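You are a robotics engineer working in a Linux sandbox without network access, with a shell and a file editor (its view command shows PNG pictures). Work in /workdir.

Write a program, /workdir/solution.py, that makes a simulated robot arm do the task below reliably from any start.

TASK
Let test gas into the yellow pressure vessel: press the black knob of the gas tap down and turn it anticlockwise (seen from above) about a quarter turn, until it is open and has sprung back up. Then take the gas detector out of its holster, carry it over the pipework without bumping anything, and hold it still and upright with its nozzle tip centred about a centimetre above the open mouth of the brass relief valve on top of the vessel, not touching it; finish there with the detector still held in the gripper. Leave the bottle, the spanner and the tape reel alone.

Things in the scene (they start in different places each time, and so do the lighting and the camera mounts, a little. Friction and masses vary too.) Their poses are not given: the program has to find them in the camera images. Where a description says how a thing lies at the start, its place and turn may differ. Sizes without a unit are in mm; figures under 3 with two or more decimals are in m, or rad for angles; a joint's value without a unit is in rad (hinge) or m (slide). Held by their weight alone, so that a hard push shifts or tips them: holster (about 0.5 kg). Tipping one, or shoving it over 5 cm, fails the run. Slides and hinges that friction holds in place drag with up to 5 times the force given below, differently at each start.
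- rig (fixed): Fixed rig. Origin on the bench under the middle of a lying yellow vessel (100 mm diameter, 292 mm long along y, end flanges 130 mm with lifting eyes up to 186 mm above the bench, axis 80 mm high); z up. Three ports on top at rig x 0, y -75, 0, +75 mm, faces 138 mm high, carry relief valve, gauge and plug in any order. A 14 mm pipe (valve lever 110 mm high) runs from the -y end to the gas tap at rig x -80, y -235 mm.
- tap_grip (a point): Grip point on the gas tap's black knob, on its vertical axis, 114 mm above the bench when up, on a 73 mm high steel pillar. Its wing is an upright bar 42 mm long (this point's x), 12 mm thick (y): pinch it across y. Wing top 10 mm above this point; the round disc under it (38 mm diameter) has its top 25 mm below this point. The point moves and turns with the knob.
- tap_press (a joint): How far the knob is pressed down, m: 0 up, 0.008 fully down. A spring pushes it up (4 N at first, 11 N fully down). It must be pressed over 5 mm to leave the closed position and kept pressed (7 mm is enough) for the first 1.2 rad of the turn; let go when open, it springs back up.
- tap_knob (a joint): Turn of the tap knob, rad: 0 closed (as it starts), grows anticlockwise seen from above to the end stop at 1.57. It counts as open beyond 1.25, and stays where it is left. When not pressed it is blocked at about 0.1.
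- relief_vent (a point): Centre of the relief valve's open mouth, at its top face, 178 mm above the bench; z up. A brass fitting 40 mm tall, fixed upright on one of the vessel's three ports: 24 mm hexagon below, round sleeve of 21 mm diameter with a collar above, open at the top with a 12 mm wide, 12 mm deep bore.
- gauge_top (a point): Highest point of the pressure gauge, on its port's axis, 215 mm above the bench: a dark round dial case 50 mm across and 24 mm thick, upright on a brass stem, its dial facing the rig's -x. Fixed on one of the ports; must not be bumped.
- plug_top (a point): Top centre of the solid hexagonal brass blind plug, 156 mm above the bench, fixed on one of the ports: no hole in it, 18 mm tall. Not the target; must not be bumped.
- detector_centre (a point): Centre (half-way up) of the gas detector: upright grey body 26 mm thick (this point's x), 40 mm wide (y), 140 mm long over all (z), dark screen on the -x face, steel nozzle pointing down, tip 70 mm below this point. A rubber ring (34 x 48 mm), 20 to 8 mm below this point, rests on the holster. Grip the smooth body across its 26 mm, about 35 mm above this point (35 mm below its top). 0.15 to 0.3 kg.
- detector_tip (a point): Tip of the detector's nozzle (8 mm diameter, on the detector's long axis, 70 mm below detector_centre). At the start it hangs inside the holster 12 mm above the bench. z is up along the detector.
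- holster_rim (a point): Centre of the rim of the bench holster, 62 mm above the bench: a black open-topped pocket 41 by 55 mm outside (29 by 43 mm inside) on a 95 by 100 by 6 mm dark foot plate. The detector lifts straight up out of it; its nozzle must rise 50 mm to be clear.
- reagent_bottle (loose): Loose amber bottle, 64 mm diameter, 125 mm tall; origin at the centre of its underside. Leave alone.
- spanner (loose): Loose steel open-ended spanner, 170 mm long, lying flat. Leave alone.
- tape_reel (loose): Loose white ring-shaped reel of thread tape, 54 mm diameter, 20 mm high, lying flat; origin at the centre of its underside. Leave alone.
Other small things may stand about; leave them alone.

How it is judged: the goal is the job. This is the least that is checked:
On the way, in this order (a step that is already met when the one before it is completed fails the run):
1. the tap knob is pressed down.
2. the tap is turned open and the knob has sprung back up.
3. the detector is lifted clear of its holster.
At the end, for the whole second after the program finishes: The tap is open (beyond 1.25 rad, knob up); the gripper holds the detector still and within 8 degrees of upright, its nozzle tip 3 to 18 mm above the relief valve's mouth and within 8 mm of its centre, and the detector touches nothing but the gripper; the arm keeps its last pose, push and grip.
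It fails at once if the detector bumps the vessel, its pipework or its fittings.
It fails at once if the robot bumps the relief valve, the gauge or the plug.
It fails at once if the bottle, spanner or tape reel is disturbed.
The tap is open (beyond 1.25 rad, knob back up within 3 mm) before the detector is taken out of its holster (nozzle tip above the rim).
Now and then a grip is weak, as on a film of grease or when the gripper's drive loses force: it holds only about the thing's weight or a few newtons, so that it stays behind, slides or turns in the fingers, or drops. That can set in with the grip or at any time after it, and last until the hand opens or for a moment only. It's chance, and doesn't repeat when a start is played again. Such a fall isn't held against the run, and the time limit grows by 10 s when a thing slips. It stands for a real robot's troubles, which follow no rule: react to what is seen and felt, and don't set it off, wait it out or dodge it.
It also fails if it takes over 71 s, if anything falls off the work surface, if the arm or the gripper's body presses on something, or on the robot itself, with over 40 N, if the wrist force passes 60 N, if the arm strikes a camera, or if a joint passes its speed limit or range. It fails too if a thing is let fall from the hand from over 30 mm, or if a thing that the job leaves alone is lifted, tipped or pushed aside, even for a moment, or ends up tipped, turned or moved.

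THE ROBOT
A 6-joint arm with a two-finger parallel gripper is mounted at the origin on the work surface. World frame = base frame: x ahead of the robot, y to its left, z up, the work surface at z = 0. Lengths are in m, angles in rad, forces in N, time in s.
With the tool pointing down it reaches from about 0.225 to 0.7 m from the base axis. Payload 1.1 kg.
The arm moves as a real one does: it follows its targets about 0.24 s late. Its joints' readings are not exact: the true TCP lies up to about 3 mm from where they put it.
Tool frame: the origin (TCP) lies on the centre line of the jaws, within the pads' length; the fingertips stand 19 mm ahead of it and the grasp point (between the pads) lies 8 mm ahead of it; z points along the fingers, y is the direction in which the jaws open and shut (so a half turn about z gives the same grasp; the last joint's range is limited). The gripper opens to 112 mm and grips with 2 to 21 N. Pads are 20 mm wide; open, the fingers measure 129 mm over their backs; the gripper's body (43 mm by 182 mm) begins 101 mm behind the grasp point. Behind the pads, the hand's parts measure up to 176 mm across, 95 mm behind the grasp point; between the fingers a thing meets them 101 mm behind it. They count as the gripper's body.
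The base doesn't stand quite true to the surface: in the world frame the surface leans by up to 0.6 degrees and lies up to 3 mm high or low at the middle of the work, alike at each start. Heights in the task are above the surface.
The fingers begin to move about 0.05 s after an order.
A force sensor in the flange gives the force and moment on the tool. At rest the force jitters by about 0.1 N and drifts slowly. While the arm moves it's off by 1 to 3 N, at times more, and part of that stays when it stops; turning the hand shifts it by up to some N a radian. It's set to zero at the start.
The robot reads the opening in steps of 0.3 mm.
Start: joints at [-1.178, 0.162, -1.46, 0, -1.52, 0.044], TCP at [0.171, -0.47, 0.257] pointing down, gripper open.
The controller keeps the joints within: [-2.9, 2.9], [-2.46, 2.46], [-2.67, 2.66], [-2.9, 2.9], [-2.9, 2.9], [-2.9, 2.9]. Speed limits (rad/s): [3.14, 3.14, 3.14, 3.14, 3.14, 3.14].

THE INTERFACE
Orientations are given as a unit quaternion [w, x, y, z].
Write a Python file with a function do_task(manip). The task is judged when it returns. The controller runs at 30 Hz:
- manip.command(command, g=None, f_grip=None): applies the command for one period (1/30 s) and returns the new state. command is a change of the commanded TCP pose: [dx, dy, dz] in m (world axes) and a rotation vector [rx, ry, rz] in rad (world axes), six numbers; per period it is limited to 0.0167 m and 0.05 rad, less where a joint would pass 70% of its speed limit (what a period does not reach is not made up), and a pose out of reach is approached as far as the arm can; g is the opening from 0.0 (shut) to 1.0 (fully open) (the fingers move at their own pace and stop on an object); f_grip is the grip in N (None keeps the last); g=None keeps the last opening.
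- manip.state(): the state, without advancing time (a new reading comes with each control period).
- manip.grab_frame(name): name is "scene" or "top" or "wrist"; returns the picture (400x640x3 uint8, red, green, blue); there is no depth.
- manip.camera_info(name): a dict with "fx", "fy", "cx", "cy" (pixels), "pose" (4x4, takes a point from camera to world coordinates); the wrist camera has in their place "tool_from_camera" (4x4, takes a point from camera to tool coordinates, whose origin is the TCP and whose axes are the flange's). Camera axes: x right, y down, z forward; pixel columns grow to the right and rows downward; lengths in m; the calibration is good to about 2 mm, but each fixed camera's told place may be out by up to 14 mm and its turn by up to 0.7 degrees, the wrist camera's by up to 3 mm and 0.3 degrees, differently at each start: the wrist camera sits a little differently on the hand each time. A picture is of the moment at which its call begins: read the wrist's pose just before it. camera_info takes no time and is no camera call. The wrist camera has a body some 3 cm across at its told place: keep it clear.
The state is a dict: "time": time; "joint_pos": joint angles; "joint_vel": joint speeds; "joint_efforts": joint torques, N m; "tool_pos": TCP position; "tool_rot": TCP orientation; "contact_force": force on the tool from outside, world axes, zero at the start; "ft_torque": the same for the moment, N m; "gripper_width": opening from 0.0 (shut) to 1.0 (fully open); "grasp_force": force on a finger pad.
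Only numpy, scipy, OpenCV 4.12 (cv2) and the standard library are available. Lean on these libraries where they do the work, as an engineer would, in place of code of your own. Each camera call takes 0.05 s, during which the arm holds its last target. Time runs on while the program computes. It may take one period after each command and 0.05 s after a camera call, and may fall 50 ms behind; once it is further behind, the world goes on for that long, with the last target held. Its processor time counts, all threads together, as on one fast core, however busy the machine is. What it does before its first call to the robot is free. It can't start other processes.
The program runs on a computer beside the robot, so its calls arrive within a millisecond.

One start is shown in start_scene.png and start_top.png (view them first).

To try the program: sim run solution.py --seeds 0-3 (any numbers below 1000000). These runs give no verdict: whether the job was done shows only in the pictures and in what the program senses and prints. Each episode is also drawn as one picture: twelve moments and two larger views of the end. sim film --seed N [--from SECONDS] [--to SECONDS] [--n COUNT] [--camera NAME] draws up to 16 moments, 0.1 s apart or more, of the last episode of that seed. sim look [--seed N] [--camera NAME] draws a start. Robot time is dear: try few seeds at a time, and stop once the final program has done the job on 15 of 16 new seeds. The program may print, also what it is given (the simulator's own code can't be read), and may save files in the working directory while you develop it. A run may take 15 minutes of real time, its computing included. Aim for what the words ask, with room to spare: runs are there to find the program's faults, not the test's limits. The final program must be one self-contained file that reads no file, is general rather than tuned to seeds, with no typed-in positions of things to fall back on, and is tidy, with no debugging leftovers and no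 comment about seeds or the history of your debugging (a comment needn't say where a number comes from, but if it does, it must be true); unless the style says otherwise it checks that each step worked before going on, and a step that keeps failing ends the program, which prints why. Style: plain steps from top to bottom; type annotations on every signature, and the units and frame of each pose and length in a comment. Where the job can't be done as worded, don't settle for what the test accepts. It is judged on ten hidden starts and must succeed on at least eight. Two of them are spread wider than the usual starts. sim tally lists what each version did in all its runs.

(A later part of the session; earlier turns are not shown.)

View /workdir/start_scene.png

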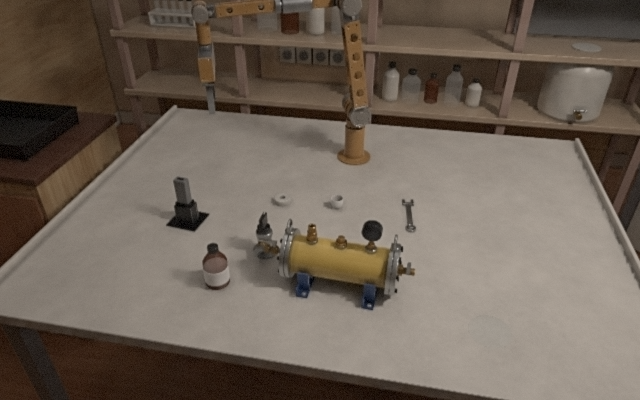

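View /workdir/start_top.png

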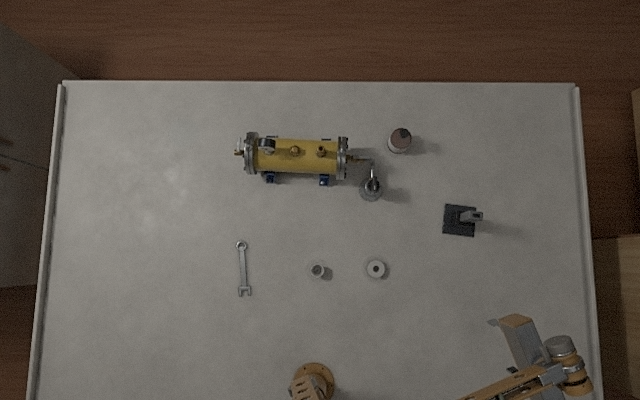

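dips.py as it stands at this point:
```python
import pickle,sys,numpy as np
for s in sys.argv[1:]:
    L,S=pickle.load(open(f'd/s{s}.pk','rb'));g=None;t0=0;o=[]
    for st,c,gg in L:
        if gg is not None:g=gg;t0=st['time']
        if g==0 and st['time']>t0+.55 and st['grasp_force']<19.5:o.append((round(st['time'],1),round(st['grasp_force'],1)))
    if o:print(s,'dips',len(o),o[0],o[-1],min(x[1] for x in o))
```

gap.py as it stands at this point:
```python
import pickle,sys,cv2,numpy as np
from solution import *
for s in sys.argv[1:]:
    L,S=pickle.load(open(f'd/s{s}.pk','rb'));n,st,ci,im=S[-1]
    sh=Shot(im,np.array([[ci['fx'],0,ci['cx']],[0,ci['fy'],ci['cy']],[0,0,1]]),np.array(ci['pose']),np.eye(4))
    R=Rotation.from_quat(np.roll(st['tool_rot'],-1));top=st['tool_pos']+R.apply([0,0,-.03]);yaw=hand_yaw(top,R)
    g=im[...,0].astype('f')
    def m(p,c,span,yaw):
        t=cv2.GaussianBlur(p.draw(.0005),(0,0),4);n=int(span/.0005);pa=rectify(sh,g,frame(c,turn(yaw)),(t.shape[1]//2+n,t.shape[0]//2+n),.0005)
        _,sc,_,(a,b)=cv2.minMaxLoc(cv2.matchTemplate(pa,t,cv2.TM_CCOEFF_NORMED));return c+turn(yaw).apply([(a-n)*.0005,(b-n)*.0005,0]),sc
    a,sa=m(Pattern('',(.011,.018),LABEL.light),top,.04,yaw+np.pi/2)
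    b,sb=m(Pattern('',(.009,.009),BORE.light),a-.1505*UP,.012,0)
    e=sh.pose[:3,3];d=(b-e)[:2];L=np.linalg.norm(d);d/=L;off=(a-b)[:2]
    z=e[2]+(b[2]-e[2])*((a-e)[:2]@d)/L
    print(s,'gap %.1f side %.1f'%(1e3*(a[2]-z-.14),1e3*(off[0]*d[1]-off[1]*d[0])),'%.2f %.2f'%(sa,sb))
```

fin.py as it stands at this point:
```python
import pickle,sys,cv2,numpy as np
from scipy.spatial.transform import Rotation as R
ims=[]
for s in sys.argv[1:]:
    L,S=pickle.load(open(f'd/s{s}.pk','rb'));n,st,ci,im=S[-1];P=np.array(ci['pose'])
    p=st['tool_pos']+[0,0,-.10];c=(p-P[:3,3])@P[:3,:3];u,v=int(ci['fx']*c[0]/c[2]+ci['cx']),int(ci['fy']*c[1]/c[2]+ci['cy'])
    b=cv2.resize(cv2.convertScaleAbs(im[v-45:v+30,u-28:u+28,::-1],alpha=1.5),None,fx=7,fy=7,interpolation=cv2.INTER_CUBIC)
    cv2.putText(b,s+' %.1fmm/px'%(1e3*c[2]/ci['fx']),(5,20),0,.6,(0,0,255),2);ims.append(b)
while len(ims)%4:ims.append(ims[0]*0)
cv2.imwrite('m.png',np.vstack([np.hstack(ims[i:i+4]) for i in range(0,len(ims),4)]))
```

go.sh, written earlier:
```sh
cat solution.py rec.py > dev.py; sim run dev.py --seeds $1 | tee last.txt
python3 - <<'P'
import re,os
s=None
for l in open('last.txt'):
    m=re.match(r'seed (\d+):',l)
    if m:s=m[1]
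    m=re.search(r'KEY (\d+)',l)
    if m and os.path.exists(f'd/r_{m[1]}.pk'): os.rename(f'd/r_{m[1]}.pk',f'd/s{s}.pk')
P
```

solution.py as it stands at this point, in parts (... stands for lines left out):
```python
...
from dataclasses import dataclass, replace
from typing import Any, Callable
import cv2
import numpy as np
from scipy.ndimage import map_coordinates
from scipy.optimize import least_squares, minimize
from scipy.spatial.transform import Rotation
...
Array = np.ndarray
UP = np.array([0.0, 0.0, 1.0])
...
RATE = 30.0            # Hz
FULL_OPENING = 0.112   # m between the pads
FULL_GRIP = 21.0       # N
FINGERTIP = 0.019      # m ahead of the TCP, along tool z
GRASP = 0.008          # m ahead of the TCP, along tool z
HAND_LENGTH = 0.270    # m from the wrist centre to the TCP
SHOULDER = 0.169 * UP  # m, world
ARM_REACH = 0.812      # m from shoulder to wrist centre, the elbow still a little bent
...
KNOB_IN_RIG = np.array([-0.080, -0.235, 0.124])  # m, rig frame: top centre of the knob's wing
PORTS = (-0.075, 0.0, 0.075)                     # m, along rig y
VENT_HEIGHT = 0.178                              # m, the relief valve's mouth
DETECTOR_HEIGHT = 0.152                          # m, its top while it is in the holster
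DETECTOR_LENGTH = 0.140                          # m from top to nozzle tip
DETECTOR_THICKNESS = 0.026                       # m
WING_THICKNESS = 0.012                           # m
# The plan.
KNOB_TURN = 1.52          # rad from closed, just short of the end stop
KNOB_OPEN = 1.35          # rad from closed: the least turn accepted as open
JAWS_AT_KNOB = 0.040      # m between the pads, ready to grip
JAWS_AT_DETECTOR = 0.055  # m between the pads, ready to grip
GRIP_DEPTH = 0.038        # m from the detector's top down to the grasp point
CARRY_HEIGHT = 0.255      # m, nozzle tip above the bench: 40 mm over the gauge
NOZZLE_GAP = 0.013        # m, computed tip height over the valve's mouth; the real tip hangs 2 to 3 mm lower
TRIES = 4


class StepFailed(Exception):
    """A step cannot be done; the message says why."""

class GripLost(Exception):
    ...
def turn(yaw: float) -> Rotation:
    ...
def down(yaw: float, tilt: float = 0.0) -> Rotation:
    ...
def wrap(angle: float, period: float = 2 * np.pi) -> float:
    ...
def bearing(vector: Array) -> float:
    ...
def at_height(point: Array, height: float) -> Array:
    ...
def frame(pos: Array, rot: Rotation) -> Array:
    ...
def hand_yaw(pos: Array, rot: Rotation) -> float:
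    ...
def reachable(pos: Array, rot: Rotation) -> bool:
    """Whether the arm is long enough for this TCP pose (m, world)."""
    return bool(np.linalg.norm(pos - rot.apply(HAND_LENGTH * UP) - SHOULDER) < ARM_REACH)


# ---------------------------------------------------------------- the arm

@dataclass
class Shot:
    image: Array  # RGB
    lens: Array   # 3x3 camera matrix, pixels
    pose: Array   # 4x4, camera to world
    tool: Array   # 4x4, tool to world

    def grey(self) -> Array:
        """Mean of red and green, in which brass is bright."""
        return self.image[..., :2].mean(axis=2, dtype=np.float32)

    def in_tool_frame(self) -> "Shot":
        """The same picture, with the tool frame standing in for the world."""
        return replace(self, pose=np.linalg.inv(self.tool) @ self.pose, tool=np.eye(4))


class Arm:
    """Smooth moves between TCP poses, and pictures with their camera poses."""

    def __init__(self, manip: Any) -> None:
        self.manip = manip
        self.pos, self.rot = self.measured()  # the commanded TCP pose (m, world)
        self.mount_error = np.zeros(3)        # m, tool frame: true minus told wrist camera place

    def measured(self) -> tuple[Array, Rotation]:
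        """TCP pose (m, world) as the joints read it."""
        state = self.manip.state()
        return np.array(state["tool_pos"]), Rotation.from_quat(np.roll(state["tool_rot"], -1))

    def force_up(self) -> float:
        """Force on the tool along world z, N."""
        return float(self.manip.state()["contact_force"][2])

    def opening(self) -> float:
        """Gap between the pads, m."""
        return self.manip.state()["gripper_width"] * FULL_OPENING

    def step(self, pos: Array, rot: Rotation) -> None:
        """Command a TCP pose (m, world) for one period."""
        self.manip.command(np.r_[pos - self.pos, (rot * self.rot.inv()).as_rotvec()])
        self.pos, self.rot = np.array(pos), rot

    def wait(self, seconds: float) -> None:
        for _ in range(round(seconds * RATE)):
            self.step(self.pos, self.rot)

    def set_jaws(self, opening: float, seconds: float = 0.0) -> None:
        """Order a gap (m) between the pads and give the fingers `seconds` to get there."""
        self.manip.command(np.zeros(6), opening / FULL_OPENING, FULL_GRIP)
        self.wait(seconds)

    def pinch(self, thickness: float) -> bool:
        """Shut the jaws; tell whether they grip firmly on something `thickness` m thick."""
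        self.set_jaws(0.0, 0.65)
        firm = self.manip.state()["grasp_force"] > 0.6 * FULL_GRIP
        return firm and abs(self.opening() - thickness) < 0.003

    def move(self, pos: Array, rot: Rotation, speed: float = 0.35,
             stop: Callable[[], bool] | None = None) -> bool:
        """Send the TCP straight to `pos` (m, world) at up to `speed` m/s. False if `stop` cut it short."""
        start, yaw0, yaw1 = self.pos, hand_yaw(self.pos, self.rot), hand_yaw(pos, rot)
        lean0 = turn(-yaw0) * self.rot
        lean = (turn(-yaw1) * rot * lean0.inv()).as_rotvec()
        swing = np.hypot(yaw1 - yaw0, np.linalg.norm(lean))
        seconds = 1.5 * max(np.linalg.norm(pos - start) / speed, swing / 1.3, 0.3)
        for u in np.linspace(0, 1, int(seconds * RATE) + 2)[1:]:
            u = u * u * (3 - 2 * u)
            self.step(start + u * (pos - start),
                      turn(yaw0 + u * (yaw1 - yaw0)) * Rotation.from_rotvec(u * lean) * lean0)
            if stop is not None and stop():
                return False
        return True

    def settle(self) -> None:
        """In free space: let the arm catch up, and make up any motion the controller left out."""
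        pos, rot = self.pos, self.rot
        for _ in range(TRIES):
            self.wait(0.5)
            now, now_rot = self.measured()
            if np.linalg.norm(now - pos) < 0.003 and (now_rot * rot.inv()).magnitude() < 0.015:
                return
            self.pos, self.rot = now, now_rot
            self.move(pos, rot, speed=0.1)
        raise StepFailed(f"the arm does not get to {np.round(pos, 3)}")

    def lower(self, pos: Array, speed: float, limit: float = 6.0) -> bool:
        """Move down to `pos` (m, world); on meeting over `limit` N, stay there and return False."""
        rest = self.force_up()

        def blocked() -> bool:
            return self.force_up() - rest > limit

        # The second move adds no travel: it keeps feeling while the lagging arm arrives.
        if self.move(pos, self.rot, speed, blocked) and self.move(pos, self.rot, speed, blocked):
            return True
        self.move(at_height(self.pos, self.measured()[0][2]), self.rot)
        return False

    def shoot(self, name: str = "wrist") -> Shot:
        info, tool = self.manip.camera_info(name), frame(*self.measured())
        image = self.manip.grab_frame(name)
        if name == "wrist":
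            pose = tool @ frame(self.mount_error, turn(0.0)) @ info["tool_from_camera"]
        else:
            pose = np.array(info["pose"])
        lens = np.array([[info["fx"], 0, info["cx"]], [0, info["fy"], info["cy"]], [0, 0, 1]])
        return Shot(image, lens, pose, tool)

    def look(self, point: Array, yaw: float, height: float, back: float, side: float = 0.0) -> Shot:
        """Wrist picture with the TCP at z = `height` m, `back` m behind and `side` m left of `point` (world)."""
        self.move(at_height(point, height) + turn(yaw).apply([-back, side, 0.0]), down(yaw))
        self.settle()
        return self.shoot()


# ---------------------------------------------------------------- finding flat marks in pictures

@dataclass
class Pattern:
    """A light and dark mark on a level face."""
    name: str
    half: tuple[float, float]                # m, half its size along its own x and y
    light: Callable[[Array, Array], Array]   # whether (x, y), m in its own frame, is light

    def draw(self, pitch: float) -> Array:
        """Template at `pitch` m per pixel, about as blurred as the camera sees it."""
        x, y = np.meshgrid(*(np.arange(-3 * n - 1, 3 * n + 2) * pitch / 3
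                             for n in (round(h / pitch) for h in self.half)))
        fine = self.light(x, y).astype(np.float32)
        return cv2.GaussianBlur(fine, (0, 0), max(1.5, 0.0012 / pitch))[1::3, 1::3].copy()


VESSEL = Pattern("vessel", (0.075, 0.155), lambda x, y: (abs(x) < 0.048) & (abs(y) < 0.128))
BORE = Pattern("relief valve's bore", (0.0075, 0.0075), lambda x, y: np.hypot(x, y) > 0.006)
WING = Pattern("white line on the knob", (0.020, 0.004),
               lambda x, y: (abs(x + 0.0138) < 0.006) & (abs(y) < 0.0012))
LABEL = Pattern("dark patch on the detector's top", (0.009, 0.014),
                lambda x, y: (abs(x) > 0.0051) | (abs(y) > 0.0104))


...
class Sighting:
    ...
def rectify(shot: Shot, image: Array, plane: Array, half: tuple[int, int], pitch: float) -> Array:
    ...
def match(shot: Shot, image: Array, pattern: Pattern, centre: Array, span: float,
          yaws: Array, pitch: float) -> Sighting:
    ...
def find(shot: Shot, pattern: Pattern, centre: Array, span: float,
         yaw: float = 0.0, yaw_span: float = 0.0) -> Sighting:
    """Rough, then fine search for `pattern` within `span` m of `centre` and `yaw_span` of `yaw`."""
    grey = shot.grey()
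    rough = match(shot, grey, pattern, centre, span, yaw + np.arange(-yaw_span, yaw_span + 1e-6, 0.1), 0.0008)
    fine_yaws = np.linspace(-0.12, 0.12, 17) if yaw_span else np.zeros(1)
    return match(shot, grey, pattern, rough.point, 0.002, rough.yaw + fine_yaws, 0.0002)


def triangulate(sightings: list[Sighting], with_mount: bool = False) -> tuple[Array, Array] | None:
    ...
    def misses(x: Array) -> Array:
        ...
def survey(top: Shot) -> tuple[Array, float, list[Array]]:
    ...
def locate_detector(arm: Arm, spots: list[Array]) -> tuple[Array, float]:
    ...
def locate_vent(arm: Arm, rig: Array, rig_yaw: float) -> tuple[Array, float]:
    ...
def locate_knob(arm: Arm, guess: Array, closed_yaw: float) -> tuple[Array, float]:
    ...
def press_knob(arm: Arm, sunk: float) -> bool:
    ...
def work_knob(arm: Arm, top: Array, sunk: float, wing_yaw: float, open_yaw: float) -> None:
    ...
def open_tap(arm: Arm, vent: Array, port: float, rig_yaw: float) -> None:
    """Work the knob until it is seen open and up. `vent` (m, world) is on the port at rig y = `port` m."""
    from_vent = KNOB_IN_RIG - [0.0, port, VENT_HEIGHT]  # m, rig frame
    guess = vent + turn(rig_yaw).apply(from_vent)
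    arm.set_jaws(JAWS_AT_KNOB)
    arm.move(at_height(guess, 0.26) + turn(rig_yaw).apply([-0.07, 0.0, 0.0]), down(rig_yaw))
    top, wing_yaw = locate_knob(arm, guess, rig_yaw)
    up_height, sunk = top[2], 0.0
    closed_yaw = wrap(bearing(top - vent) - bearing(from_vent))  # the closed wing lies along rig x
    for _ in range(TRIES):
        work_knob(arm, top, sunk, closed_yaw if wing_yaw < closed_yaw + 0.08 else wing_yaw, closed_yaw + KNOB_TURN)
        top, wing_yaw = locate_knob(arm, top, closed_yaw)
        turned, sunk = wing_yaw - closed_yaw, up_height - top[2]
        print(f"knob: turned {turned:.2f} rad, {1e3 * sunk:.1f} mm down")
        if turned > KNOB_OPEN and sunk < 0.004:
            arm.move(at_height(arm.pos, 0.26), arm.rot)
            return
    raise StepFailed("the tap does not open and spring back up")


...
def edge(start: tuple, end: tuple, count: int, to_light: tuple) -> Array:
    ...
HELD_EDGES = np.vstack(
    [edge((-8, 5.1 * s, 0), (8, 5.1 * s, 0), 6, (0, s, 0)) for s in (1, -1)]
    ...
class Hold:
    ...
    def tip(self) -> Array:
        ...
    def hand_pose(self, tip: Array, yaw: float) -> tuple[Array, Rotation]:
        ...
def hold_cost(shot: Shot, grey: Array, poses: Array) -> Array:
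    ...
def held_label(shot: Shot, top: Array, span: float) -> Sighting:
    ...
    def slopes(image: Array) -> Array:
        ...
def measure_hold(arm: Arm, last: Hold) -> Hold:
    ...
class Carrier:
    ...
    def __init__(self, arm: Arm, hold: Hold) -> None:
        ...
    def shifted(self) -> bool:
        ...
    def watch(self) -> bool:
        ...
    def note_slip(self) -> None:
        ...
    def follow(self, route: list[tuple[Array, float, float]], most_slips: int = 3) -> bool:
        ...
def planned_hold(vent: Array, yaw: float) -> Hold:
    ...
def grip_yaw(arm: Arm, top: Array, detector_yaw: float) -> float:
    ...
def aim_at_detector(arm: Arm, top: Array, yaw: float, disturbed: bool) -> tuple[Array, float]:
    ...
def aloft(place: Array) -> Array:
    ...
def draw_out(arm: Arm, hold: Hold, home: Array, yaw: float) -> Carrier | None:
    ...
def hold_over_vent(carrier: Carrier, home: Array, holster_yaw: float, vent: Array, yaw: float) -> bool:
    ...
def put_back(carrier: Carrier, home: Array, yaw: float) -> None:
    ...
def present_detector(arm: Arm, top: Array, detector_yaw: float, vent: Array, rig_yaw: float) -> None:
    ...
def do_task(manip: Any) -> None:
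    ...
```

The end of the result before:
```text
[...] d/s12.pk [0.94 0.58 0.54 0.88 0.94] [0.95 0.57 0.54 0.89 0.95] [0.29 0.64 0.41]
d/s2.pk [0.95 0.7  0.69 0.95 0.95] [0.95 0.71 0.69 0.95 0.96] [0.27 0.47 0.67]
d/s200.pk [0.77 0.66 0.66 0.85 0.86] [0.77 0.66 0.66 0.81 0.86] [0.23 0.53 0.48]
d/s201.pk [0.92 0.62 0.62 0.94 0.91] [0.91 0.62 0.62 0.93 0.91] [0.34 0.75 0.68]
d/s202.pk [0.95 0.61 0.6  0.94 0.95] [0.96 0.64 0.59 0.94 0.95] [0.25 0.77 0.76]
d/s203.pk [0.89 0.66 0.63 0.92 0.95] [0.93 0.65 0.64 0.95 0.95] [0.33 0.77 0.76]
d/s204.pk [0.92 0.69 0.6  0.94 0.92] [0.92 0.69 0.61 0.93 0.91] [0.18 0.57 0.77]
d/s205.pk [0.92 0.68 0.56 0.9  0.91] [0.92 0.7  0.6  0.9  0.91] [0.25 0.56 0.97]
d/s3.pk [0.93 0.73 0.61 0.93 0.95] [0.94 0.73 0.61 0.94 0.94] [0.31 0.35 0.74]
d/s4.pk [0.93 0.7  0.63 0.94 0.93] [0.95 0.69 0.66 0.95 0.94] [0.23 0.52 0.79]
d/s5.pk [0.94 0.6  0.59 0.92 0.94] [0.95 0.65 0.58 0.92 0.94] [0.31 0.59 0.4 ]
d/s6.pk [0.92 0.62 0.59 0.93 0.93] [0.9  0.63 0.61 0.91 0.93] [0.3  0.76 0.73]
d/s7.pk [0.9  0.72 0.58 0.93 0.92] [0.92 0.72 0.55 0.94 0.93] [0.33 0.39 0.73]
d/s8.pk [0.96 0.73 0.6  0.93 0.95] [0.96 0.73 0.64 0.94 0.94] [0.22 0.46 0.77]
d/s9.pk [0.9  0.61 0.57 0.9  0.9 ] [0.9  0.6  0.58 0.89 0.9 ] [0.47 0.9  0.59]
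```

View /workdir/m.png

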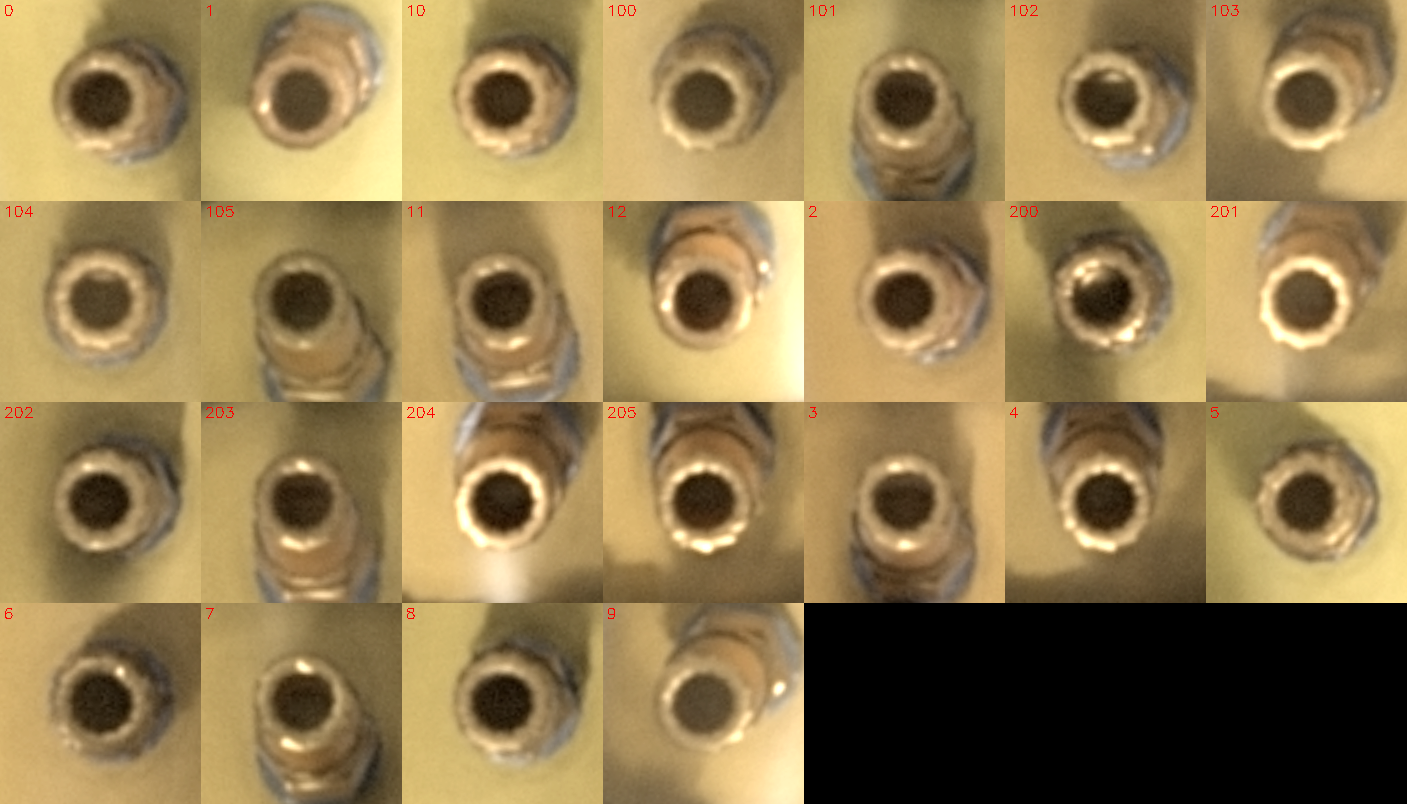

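```bash
cd /workdir; cat > bo2.py <<'E'
exec(open('bo.py').read().split("ims=[]")[0])
g0=Shot.grey
V={'lin':g0,'log':lambda s:np.log(g0(s)+10),'cap':lambda s:np.minimum(g0(s),.7*np.median(g0(s))),'logcap':lambda s:np.log(np.minimum(g0(s),np.median(g0(s)))+10)}
D=[pickle.load(open(f,'rb'))[1] for f in sorted(glob.glob('d/s*.pk'))];RG=[survey(mk(d[0])) for d in D]
for k,fn in V.items():
    Shot.grey=fn;o=[]
    for Sh,(rig,yaw,_) in zip(D,RG):
        sh=mk(Sh[4]);r=sorted([find(sh,BORE,rig+turn(yaw).apply([0,y,VENT_HEIGHT]),.03) for y in PORTS],key=lambda s:-s.score)
        v=[find(mk(Sh[j]),BORE,r[0].point,.01) for j in (5,6)];t=triangulate([r[0]]+v)
        o.append([r[0].score,r[1].score,min(x.score for x in v),max(x.score for x in v),t[0][2]*1e3 if t else 0])
    o=np.array(o)
    if k=='lin':z=o[:,4]
    print(k,o.min(0),o.mean(0),o.max(0),'margin',(o[:,0]-o[:,1]).min(),(o[:,4]-z).round(1))
E
python3 bo2.py
```

```text
lin [  0.77   0.58   0.85   0.86 171.73] [  0.93   0.66   0.92   0.94 175.51] [  0.96   0.76   0.95   0.96 178.07] margin 0.11701619625091553 [0. 0. 0. 0. 0. 0. 0. 0. 0. 0. 0. 0. 0. 0. 0. 0. 0. 0. 0. 0. 0. 0. 0. 0. 0.]
log [  0.82   0.57   0.83   0.92 171.35] [  0.95   0.67   0.94   0.96 175.5 ] [  0.97   0.76   0.97   0.98 178.08] margin 0.1380135416984558 [-0.3  0.   0.  -0.1 -0.  -0.1  0.5  0.   0.2 -0.4  0.  -0.1 -0.   0.   0.4 -0.4 -0.2  0.   0.  -0.   0.  -0.1 -0.   0.4  0. ]
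cap [  0.85   0.55   0.87   0.94 171.7 ] [  0.96   0.67   0.96   0.97 175.36] [  0.99   0.76   0.98   0.99 178.08] margin 0.1513424515724182 [-0.3 -0.1 -0.4 -0.4 -0.  -0.5  0.4  0.   0.  -0.4  0.  -0.4 -0.1 -0.4 -0.  -0.  -0.2 -0.2 -0.  -0.   0.  -0.1 -0.4  0.   0.1]
logcap [  0.83   0.57   0.83   0.93 171.35] [  0.95   0.67   0.94   0.97 175.45] [  0.98   0.76   0.97   0.99 178.08] margin 0.13951367139816284 [-0.3  0.   0.  -0.1 -0.  -0.6  0.5  0.   0.2 -0.4  0.  -0.5 -0.   0.   0.4 -0.4 -0.2  0.   0.2 -0.   0.  -0.1 -0.   0.   0. ]
```

```bash
cd /workdir; python3 - <<'E'
s=open('solution.py').read()
def R(a,b):
    global s
    assert s.count(a)==1,a
    s=s.replace(a,b)
R("m in its own frame, is light\n","m in its own frame, is light\n    glare: float = np.inf                    # brightness is cut off at this share of the picture's median\n")
R("np.hypot(x, y) > 0.006)","np.hypot(x, y) > 0.006, glare=0.7)")
R("    grey = shot.grey()\n    rough","    grey = shot.grey()\n    grey = np.minimum(grey, pattern.glare * float(np.median(grey)))\n    rough")
R("    up_height, sunk = top[2], 0.0\n","    sunk = 0.0  # m below the height that the valve's mouth gives for the raised knob\n")
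R("up_height - top[2]","guess[2] - top[2]")
R('''class Pattern:
    """A light and dark mark on a level face."""
    name: str
''','''class Pattern:
    """A light and dark mark on a level face."""
''')
a=s.index("VESSEL = Pattern");b=s.index("\n\n@dataclass\nclass Sighting")
s=s[:a]+'''# The vessel's yellow barrel, the valve's dark bore, the white line on the knob's wing
# and the dark patch on the detector's top.
VESSEL = Pattern((0.075, 0.155), lambda x, y: (abs(x) < 0.048) & (abs(y) < 0.128))
BORE = Pattern((0.0075, 0.0075), lambda x, y: np.hypot(x, y) > 0.006, glare=0.7)
WING = Pattern((0.020, 0.004), lambda x, y: (abs(x + 0.0138) < 0.006) & (abs(y) < 0.0012))
LABEL = Pattern((0.009, 0.014), lambda x, y: (abs(x) > 0.0051) | (abs(y) > 0.0104))
'''+s[b:]
R("the real tip hangs 2 to 3 mm lower","the real tip hangs about 2 mm lower")
open('solution.py','w').write(s)
E
sed -i "s/Pattern('',/Pattern(/g" gap.py
md5sum solution.py; bash go.sh 300-307 | grep -v "drawn, \|tri\|printed"; cp last.txt a.txt; python3 dips.py $(seq 300 307); python3 gap.py $(seq 300 307)
```

```text
63f95a012626bf31e717086383edeab6  solution.py
seed 300: ran (39.96 s, 0.16 s of it while the program computed)
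  peaks (forces smoothed over 0.04 s; joint_speed as a share of its limit): {'wrist_N': 26.84, 'joint_speed': 0.4}
    knob: turned 1.51 rad, 0.0 mm down
    nozzle tip: [ 0.4 -0.4 12.8] mm from the valve's mouth
    done
    KEY 38007618 t 38.5
seed 301: ran (39.83 s, 0.07 s of it while the program computed)
  peaks (forces smoothed over 0.04 s; joint_speed as a share of its limit): {'wrist_N': 23.59, 'joint_speed': 0.45}
    knob: turned 1.53 rad, 1.1 mm down
    nozzle tip: [-0.1 -0.5 13.3] mm from the valve's mouth
    done
    KEY 36145903 t 38.5
seed 302: ran (40.98 s, 0.14 s of it while the program computed)
  peaks (forces smoothed over 0.04 s; joint_speed as a share of its limit): {'wrist_N': 27.12, 'joint_speed': 0.4}
    knob: turned 1.51 rad, 0.5 mm down
    nozzle tip: [ 0.4 -0.4 12.5] mm from the valve's mouth
    done
    KEY 37779114 t 39.5
seed 303: ran (41.08 s, 0.17 s of it while the program computed)
  peaks (forces smoothed over 0.04 s; joint_speed as a share of its limit): {'wrist_N': 26.91, 'joint_speed': 0.4}
    knob: turned 1.52 rad, 0.9 mm down
    nozzle tip: [ 0.6 -0.4 13. ] mm from the valve's mouth
    done
    KEY 38833873 t 39.6
seed 304: ran (40.76 s, 0.11 s of it while the program computed)
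  peaks (forces smoothed over 0.04 s; joint_speed as a share of its limit): {'wrist_N': 24.78, 'joint_speed': 0.4}
    knob: turned 1.54 rad, -0.2 mm down
    nozzle tip: [ 0.5 -0.4 13.2] mm from the valve's mouth
    done
    KEY 35703269 t 39.4
seed 305: ran (40.81 s, 0.14 s of it while the program computed)
  peaks (forces smoothed over 0.04 s; joint_speed as a share of its limit): {'wrist_N': 27.01, 'joint_speed': 0.4}
    knob: turned 1.51 rad, -0.5 mm down
    nozzle tip: [ 0.5 -0.4 12.8] mm from the valve's mouth
    done
    KEY 38914640 t 39.4
seed 306: ran (40.96 s, 0.06 s of it while the program computed)
  peaks (forces smoothed over 0.04 s; joint_speed as a share of its limit): {'wrist_N': 26.0, 'joint_speed': 0.4}
    knob: turned 1.52 rad, 1.4 mm down
    nozzle tip: [ 0.7 -0.3 13.3] mm from the valve's mouth
    done
    KEY 39584978 t 39.6
seed 307: ran (39.47 s, 0.12 s of it while the program computed)
  peaks (forces smoothed over 0.04 s; joint_speed as a share of its limit): {'wrist_N': 24.85, 'joint_speed': 0.4}
    knob: turned 1.53 rad, 0.3 mm down
    nozzle tip: [ 0.4 -0.3 13.3] mm from the valve's mouth
    done
    KEY 36454005 t 38.1
8 run
300 gap 7.7 side -3.4 0.75 0.89
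301 gap 8.3 side 0.3 0.68 0.92
302 gap 7.2 side 0.9 0.67 0.88
303 gap 9.5 side 2.0 0.66 0.91
304 gap 12.9 side 1.7 0.80 0.82
305 gap 12.3 side -1.7 0.87 0.80
306 gap 9.8 side 1.1 0.85 0.80
307 gap 10.1 side -2.2 0.76 0.88
```

```bash
cd /workdir; bash go.sh 308-315 | grep -v "drawn, \|tri\|printed"; cat last.txt >> a.txt; python3 dips.py $(seq 308 315); python3 gap.py $(seq 308 315); python3 fin.py $(seq 300 315); python3 -c "
import cv2;i=cv2.imread('m.png');cv2.imwrite('m.png',cv2.resize(i,None,fx=.85,fy=.85))"; grep "315 drawn" last.txt
```

View /workdir/m.png

```text
seed 308: ran (38.49 s, 0.16 s of it while the program computed)
  peaks (forces smoothed over 0.04 s; joint_speed as a share of its limit): {'wrist_N': 26.11, 'joint_speed': 0.5}
    knob: turned 1.51 rad, -0.1 mm down
    nozzle tip: [ 0.3 -0.4 12.9] mm from the valve's mouth
    done
    KEY 38056290 t 37.0
seed 309: ran (39.79 s, 0.12 s of it while the program computed)
  peaks (forces smoothed over 0.04 s; joint_speed as a share of its limit): {'wrist_N': 24.89, 'joint_speed': 0.4}
    knob: turned 1.54 rad, -0.8 mm down
    nozzle tip: [ 0.1 -0.5 13.3] mm from the valve's mouth
    done
    KEY 37531887 t 38.4
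seed 310: ran (41.77 s, 0.17 s of it while the program computed)
  peaks (forces smoothed over 0.04 s; joint_speed as a share of its limit): {'wrist_N': 23.99, 'joint_speed': 0.42}
    knob: turned 1.51 rad, 1.0 mm down
    nozzle tip: [ 0.4 -0.4 13.3] mm from the valve's mouth
    done
    KEY 36661631 t 40.3
seed 311: ran (39.0 s, 0.07 s of it while the program computed)
  peaks (forces smoothed over 0.04 s; joint_speed as a share of its limit): {'wrist_N': 25.71, 'joint_speed': 0.4}
    knob: turned 1.51 rad, 0.5 mm down
    nozzle tip: [ 0.1 -0.5 13.2] mm from the valve's mouth
    done
    KEY 39381877 t 37.6
seed 312: ran (36.88 s, 0.05 s of it while the program computed)
  peaks (forces smoothed over 0.04 s; joint_speed as a share of its limit): {'wrist_N': 26.23, 'joint_speed': 0.49}
    knob: turned 1.50 rad, -0.1 mm down
    nozzle tip: [ 0.3 -0.4 12.7] mm from the valve's mouth
    done
    KEY 36893193 t 35.5
seed 313: ran (40.52 s, 0.12 s of it while the program computed)
  peaks (forces smoothed over 0.04 s; joint_speed as a share of its limit): {'wrist_N': 25.93, 'joint_speed': 0.4}
    knob: turned 1.51 rad, 0.9 mm down
    nozzle tip: [ 0.7 -0.3 13. ] mm from the valve's mouth
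    done
    KEY 37962211 t 39.1
seed 314: ran (40.25 s, 0.15 s of it while the program computed)
  peaks (forces smoothed over 0.04 s; joint_speed as a share of its limit): {'wrist_N': 25.18, 'joint_speed': 0.4}
    knob: turned 1.51 rad, 0.9 mm down
    nozzle tip: [ 0.5 -0.4 13.2] mm from the valve's mouth
    done
    KEY 40025157 t 38.8
seed 315: ran (40.83 s, 0.1 s of it while the program computed)
  peaks (forces smoothed over 0.04 s; joint_speed as a share of its limit): {'wrist_N': 26.49, 'joint_speed': 0.4}
    knob: turned 1.51 rad, 1.1 mm down
    nozzle tip: [-0.6 -0.6 13.3] mm from the valve's mouth
    done
    KEY 38736050 t 39.4
8 run
308 gap 7.2 side -0.4 0.81 0.86
309 gap 14.8 side -1.0 0.83 0.89
310 gap 11.2 side 2.0 0.66 0.91
311 gap 14.1 side -1.1 0.80 0.90
312 gap 10.7 side -2.0 0.66 0.83
313 gap 11.2 side 1.5 0.74 0.88
314 gap 12.3 side 0.4 0.87 0.76
315 gap 7.9 side 0.2 0.79 0.94
seed 315 drawn, picture: /workdir/pics/film_47_315.png
```

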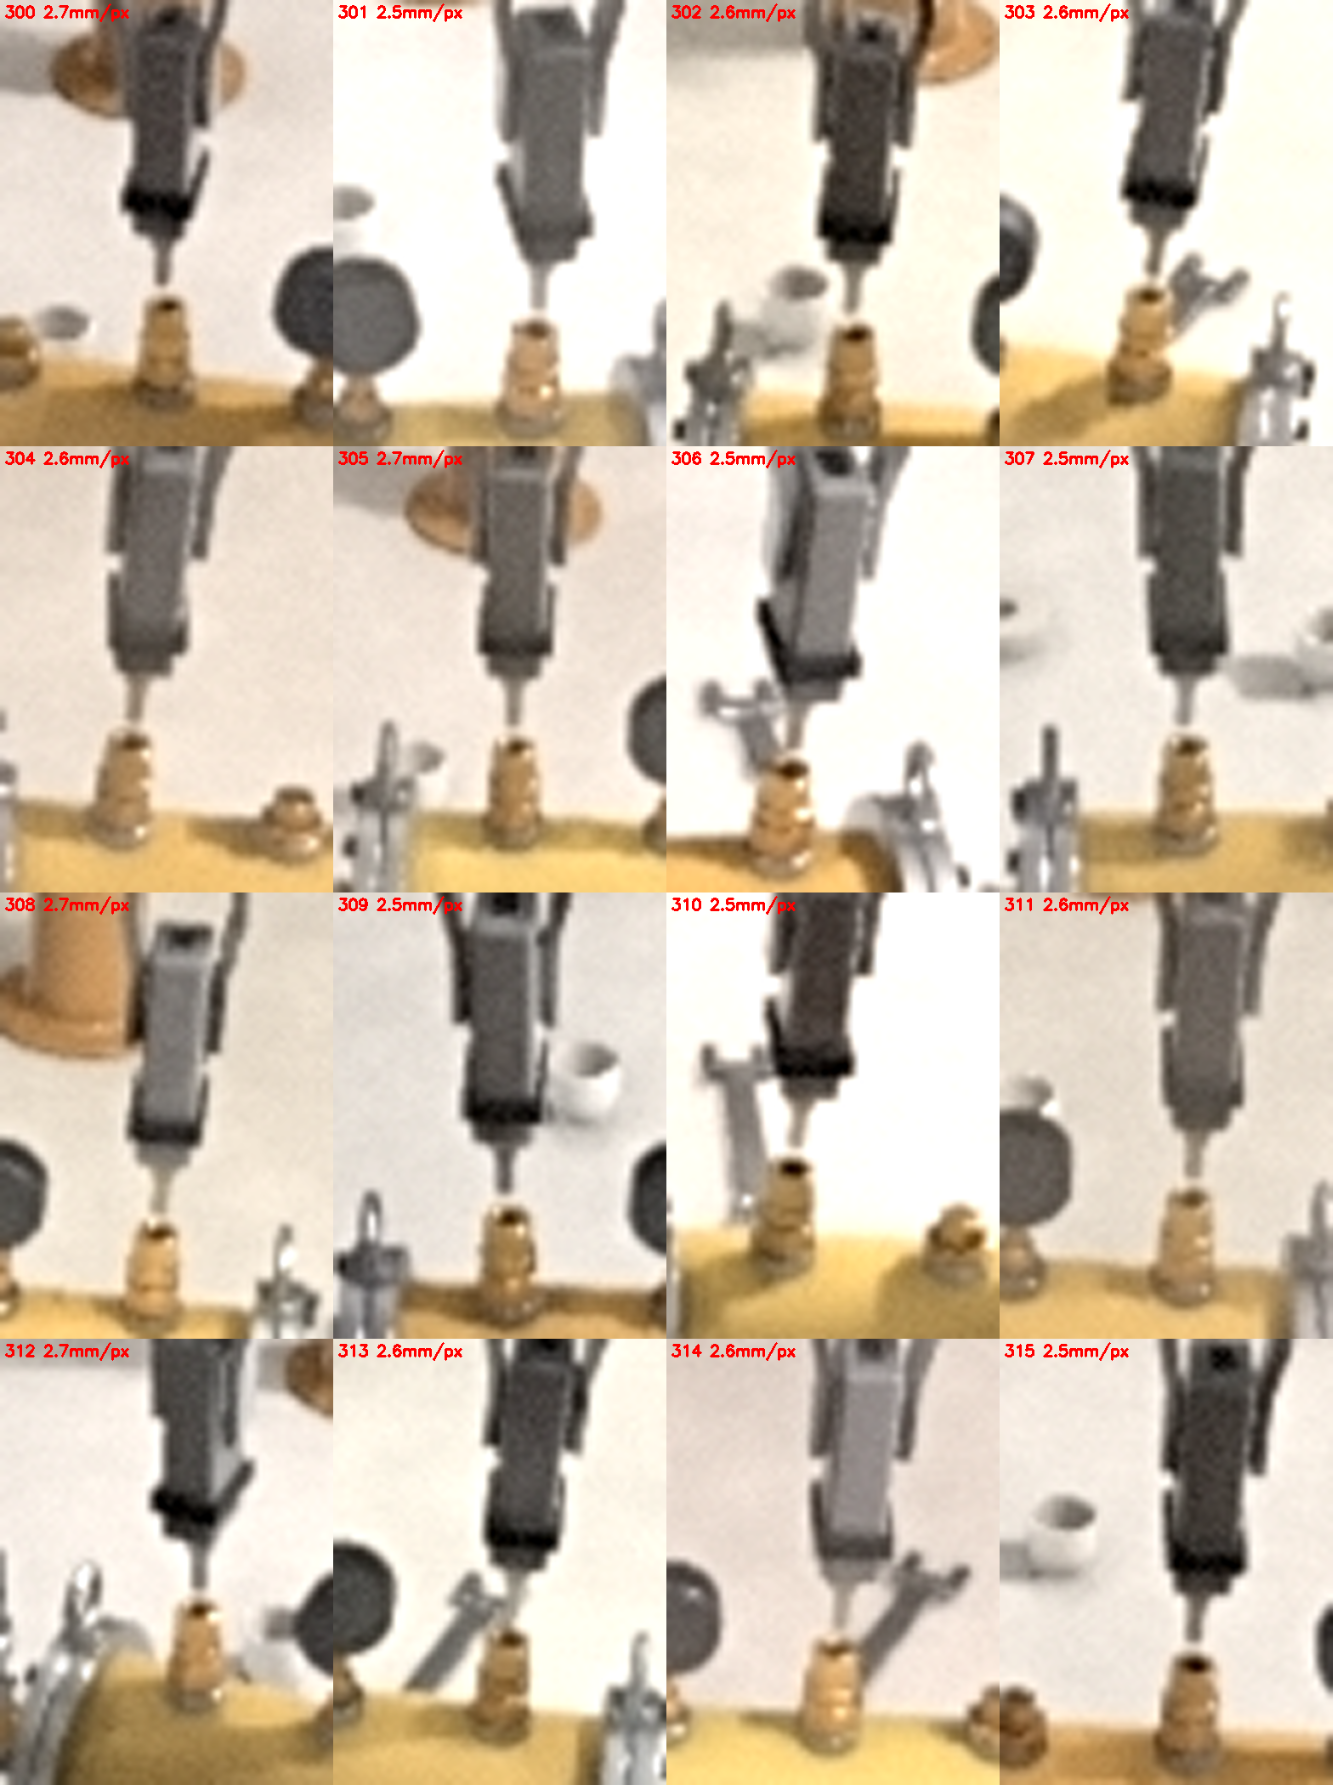

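```bash
cd /workdir; sim run solution.py --seeds 41 | tee b.txt; cp $(grep -o '/workdir/pics/.*png' b.txt) m.png; sim tally | tail -30; awk 'length>120' solution.py; grep -n "seed\|open(" solution.py; wc -l solution.py
```

View /workdir/m.png

```text
seed 41: ran (41.5 s)
  peaks (forces smoothed over 0.04 s; joint_speed as a share of its limit): {'wrist_N': 23.67, 'joint_speed': 0.4}
  printed:
    knob: turned 1.51 rad, 0.8 mm down
    nozzle tip: [ 0.5 -0.4 13.3] mm from the valve's mouth
    done
seed 41 drawn, picture: /workdir/pics/film_48_41.png
1 run
versions 1-2: 3 runs
version 3, dev.py: 1 runs, on seeds 0; peak wrist force 28 N, highest fall 0 mm, largest shift of a thing to be left alone 0 mm
version 4, dev.py: 4 runs, on seeds 1-4; peak wrist force 26 N, highest fall 0 mm, largest shift of a thing to be left alone 0 mm
version 5, dev.py: 6 runs, on seeds 5-10; peak wrist force 27 N, highest fall 0 mm, largest shift of a thing to be left alone 0 mm
version 6, dev.py: 1 runs, on seeds 11; peak wrist force 29 N, highest fall 0 mm, largest shift of a thing to be left alone 0 mm
version 7, dev.py: 1 runs, on seeds 12; peak wrist force 23 N, highest fall 3 mm, largest shift of a thing to be left alone 0 mm
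version 8, dev.py: 1 runs, on seeds 11; peak wrist force 26 N, highest fall 0 mm, largest shift of a thing to be left alone 0 mm
version 9, dev.py: 1 runs, on seeds 12; peak wrist force 23 N, highest fall 0 mm, largest shift of a thing to be left alone 0 mm
version 10, dev.py: 1 runs, on seeds 8; peak wrist force 27 N, highest fall 0 mm, largest shift of a thing to be left alone 0 mm
version 11, dev.py: 6 runs, on seeds 100-105; peak wrist force 28 N, highest fall 0 mm, largest shift of a thing to be left alone 0 mm
version 12, dev.py: 6 runs, on seeds 200-205; peak wrist force 28 N, highest fall 0 mm, largest shift of a thing to be left alone 0 mm
version 13, dev.py: 16 runs, on seeds 300-315; peak wrist force 27 N, highest fall 0 mm, largest shift of a thing to be left alone 0 mm
version 14, solution.py as it stands: 1 runs, on seeds 41; peak wrist force 24 N, highest fall 0 mm, largest shift of a thing to be left alone 0 mm
686 solution.py
```

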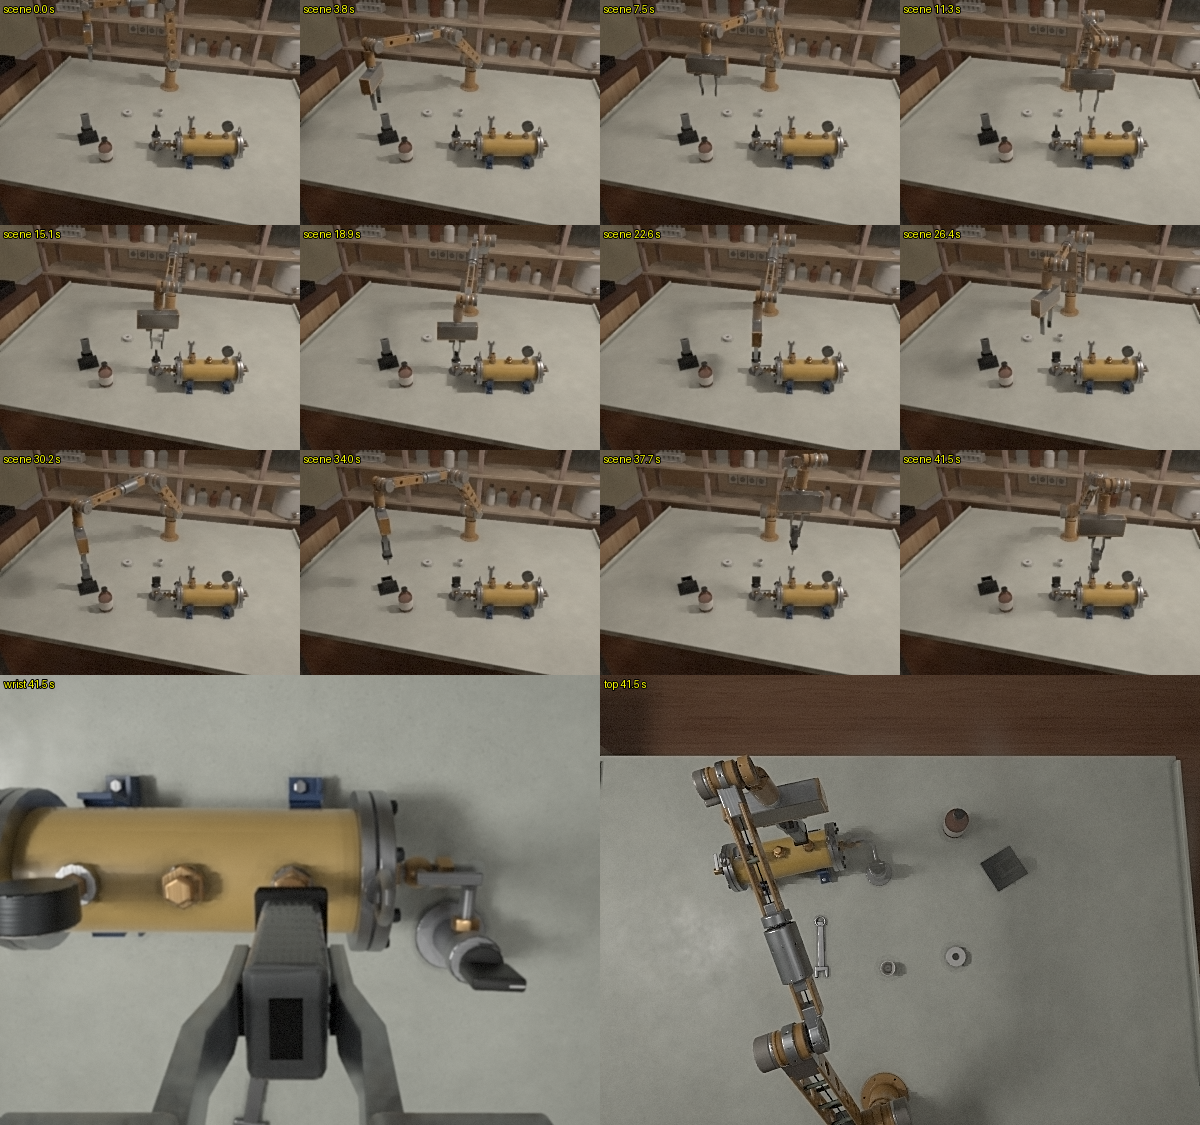

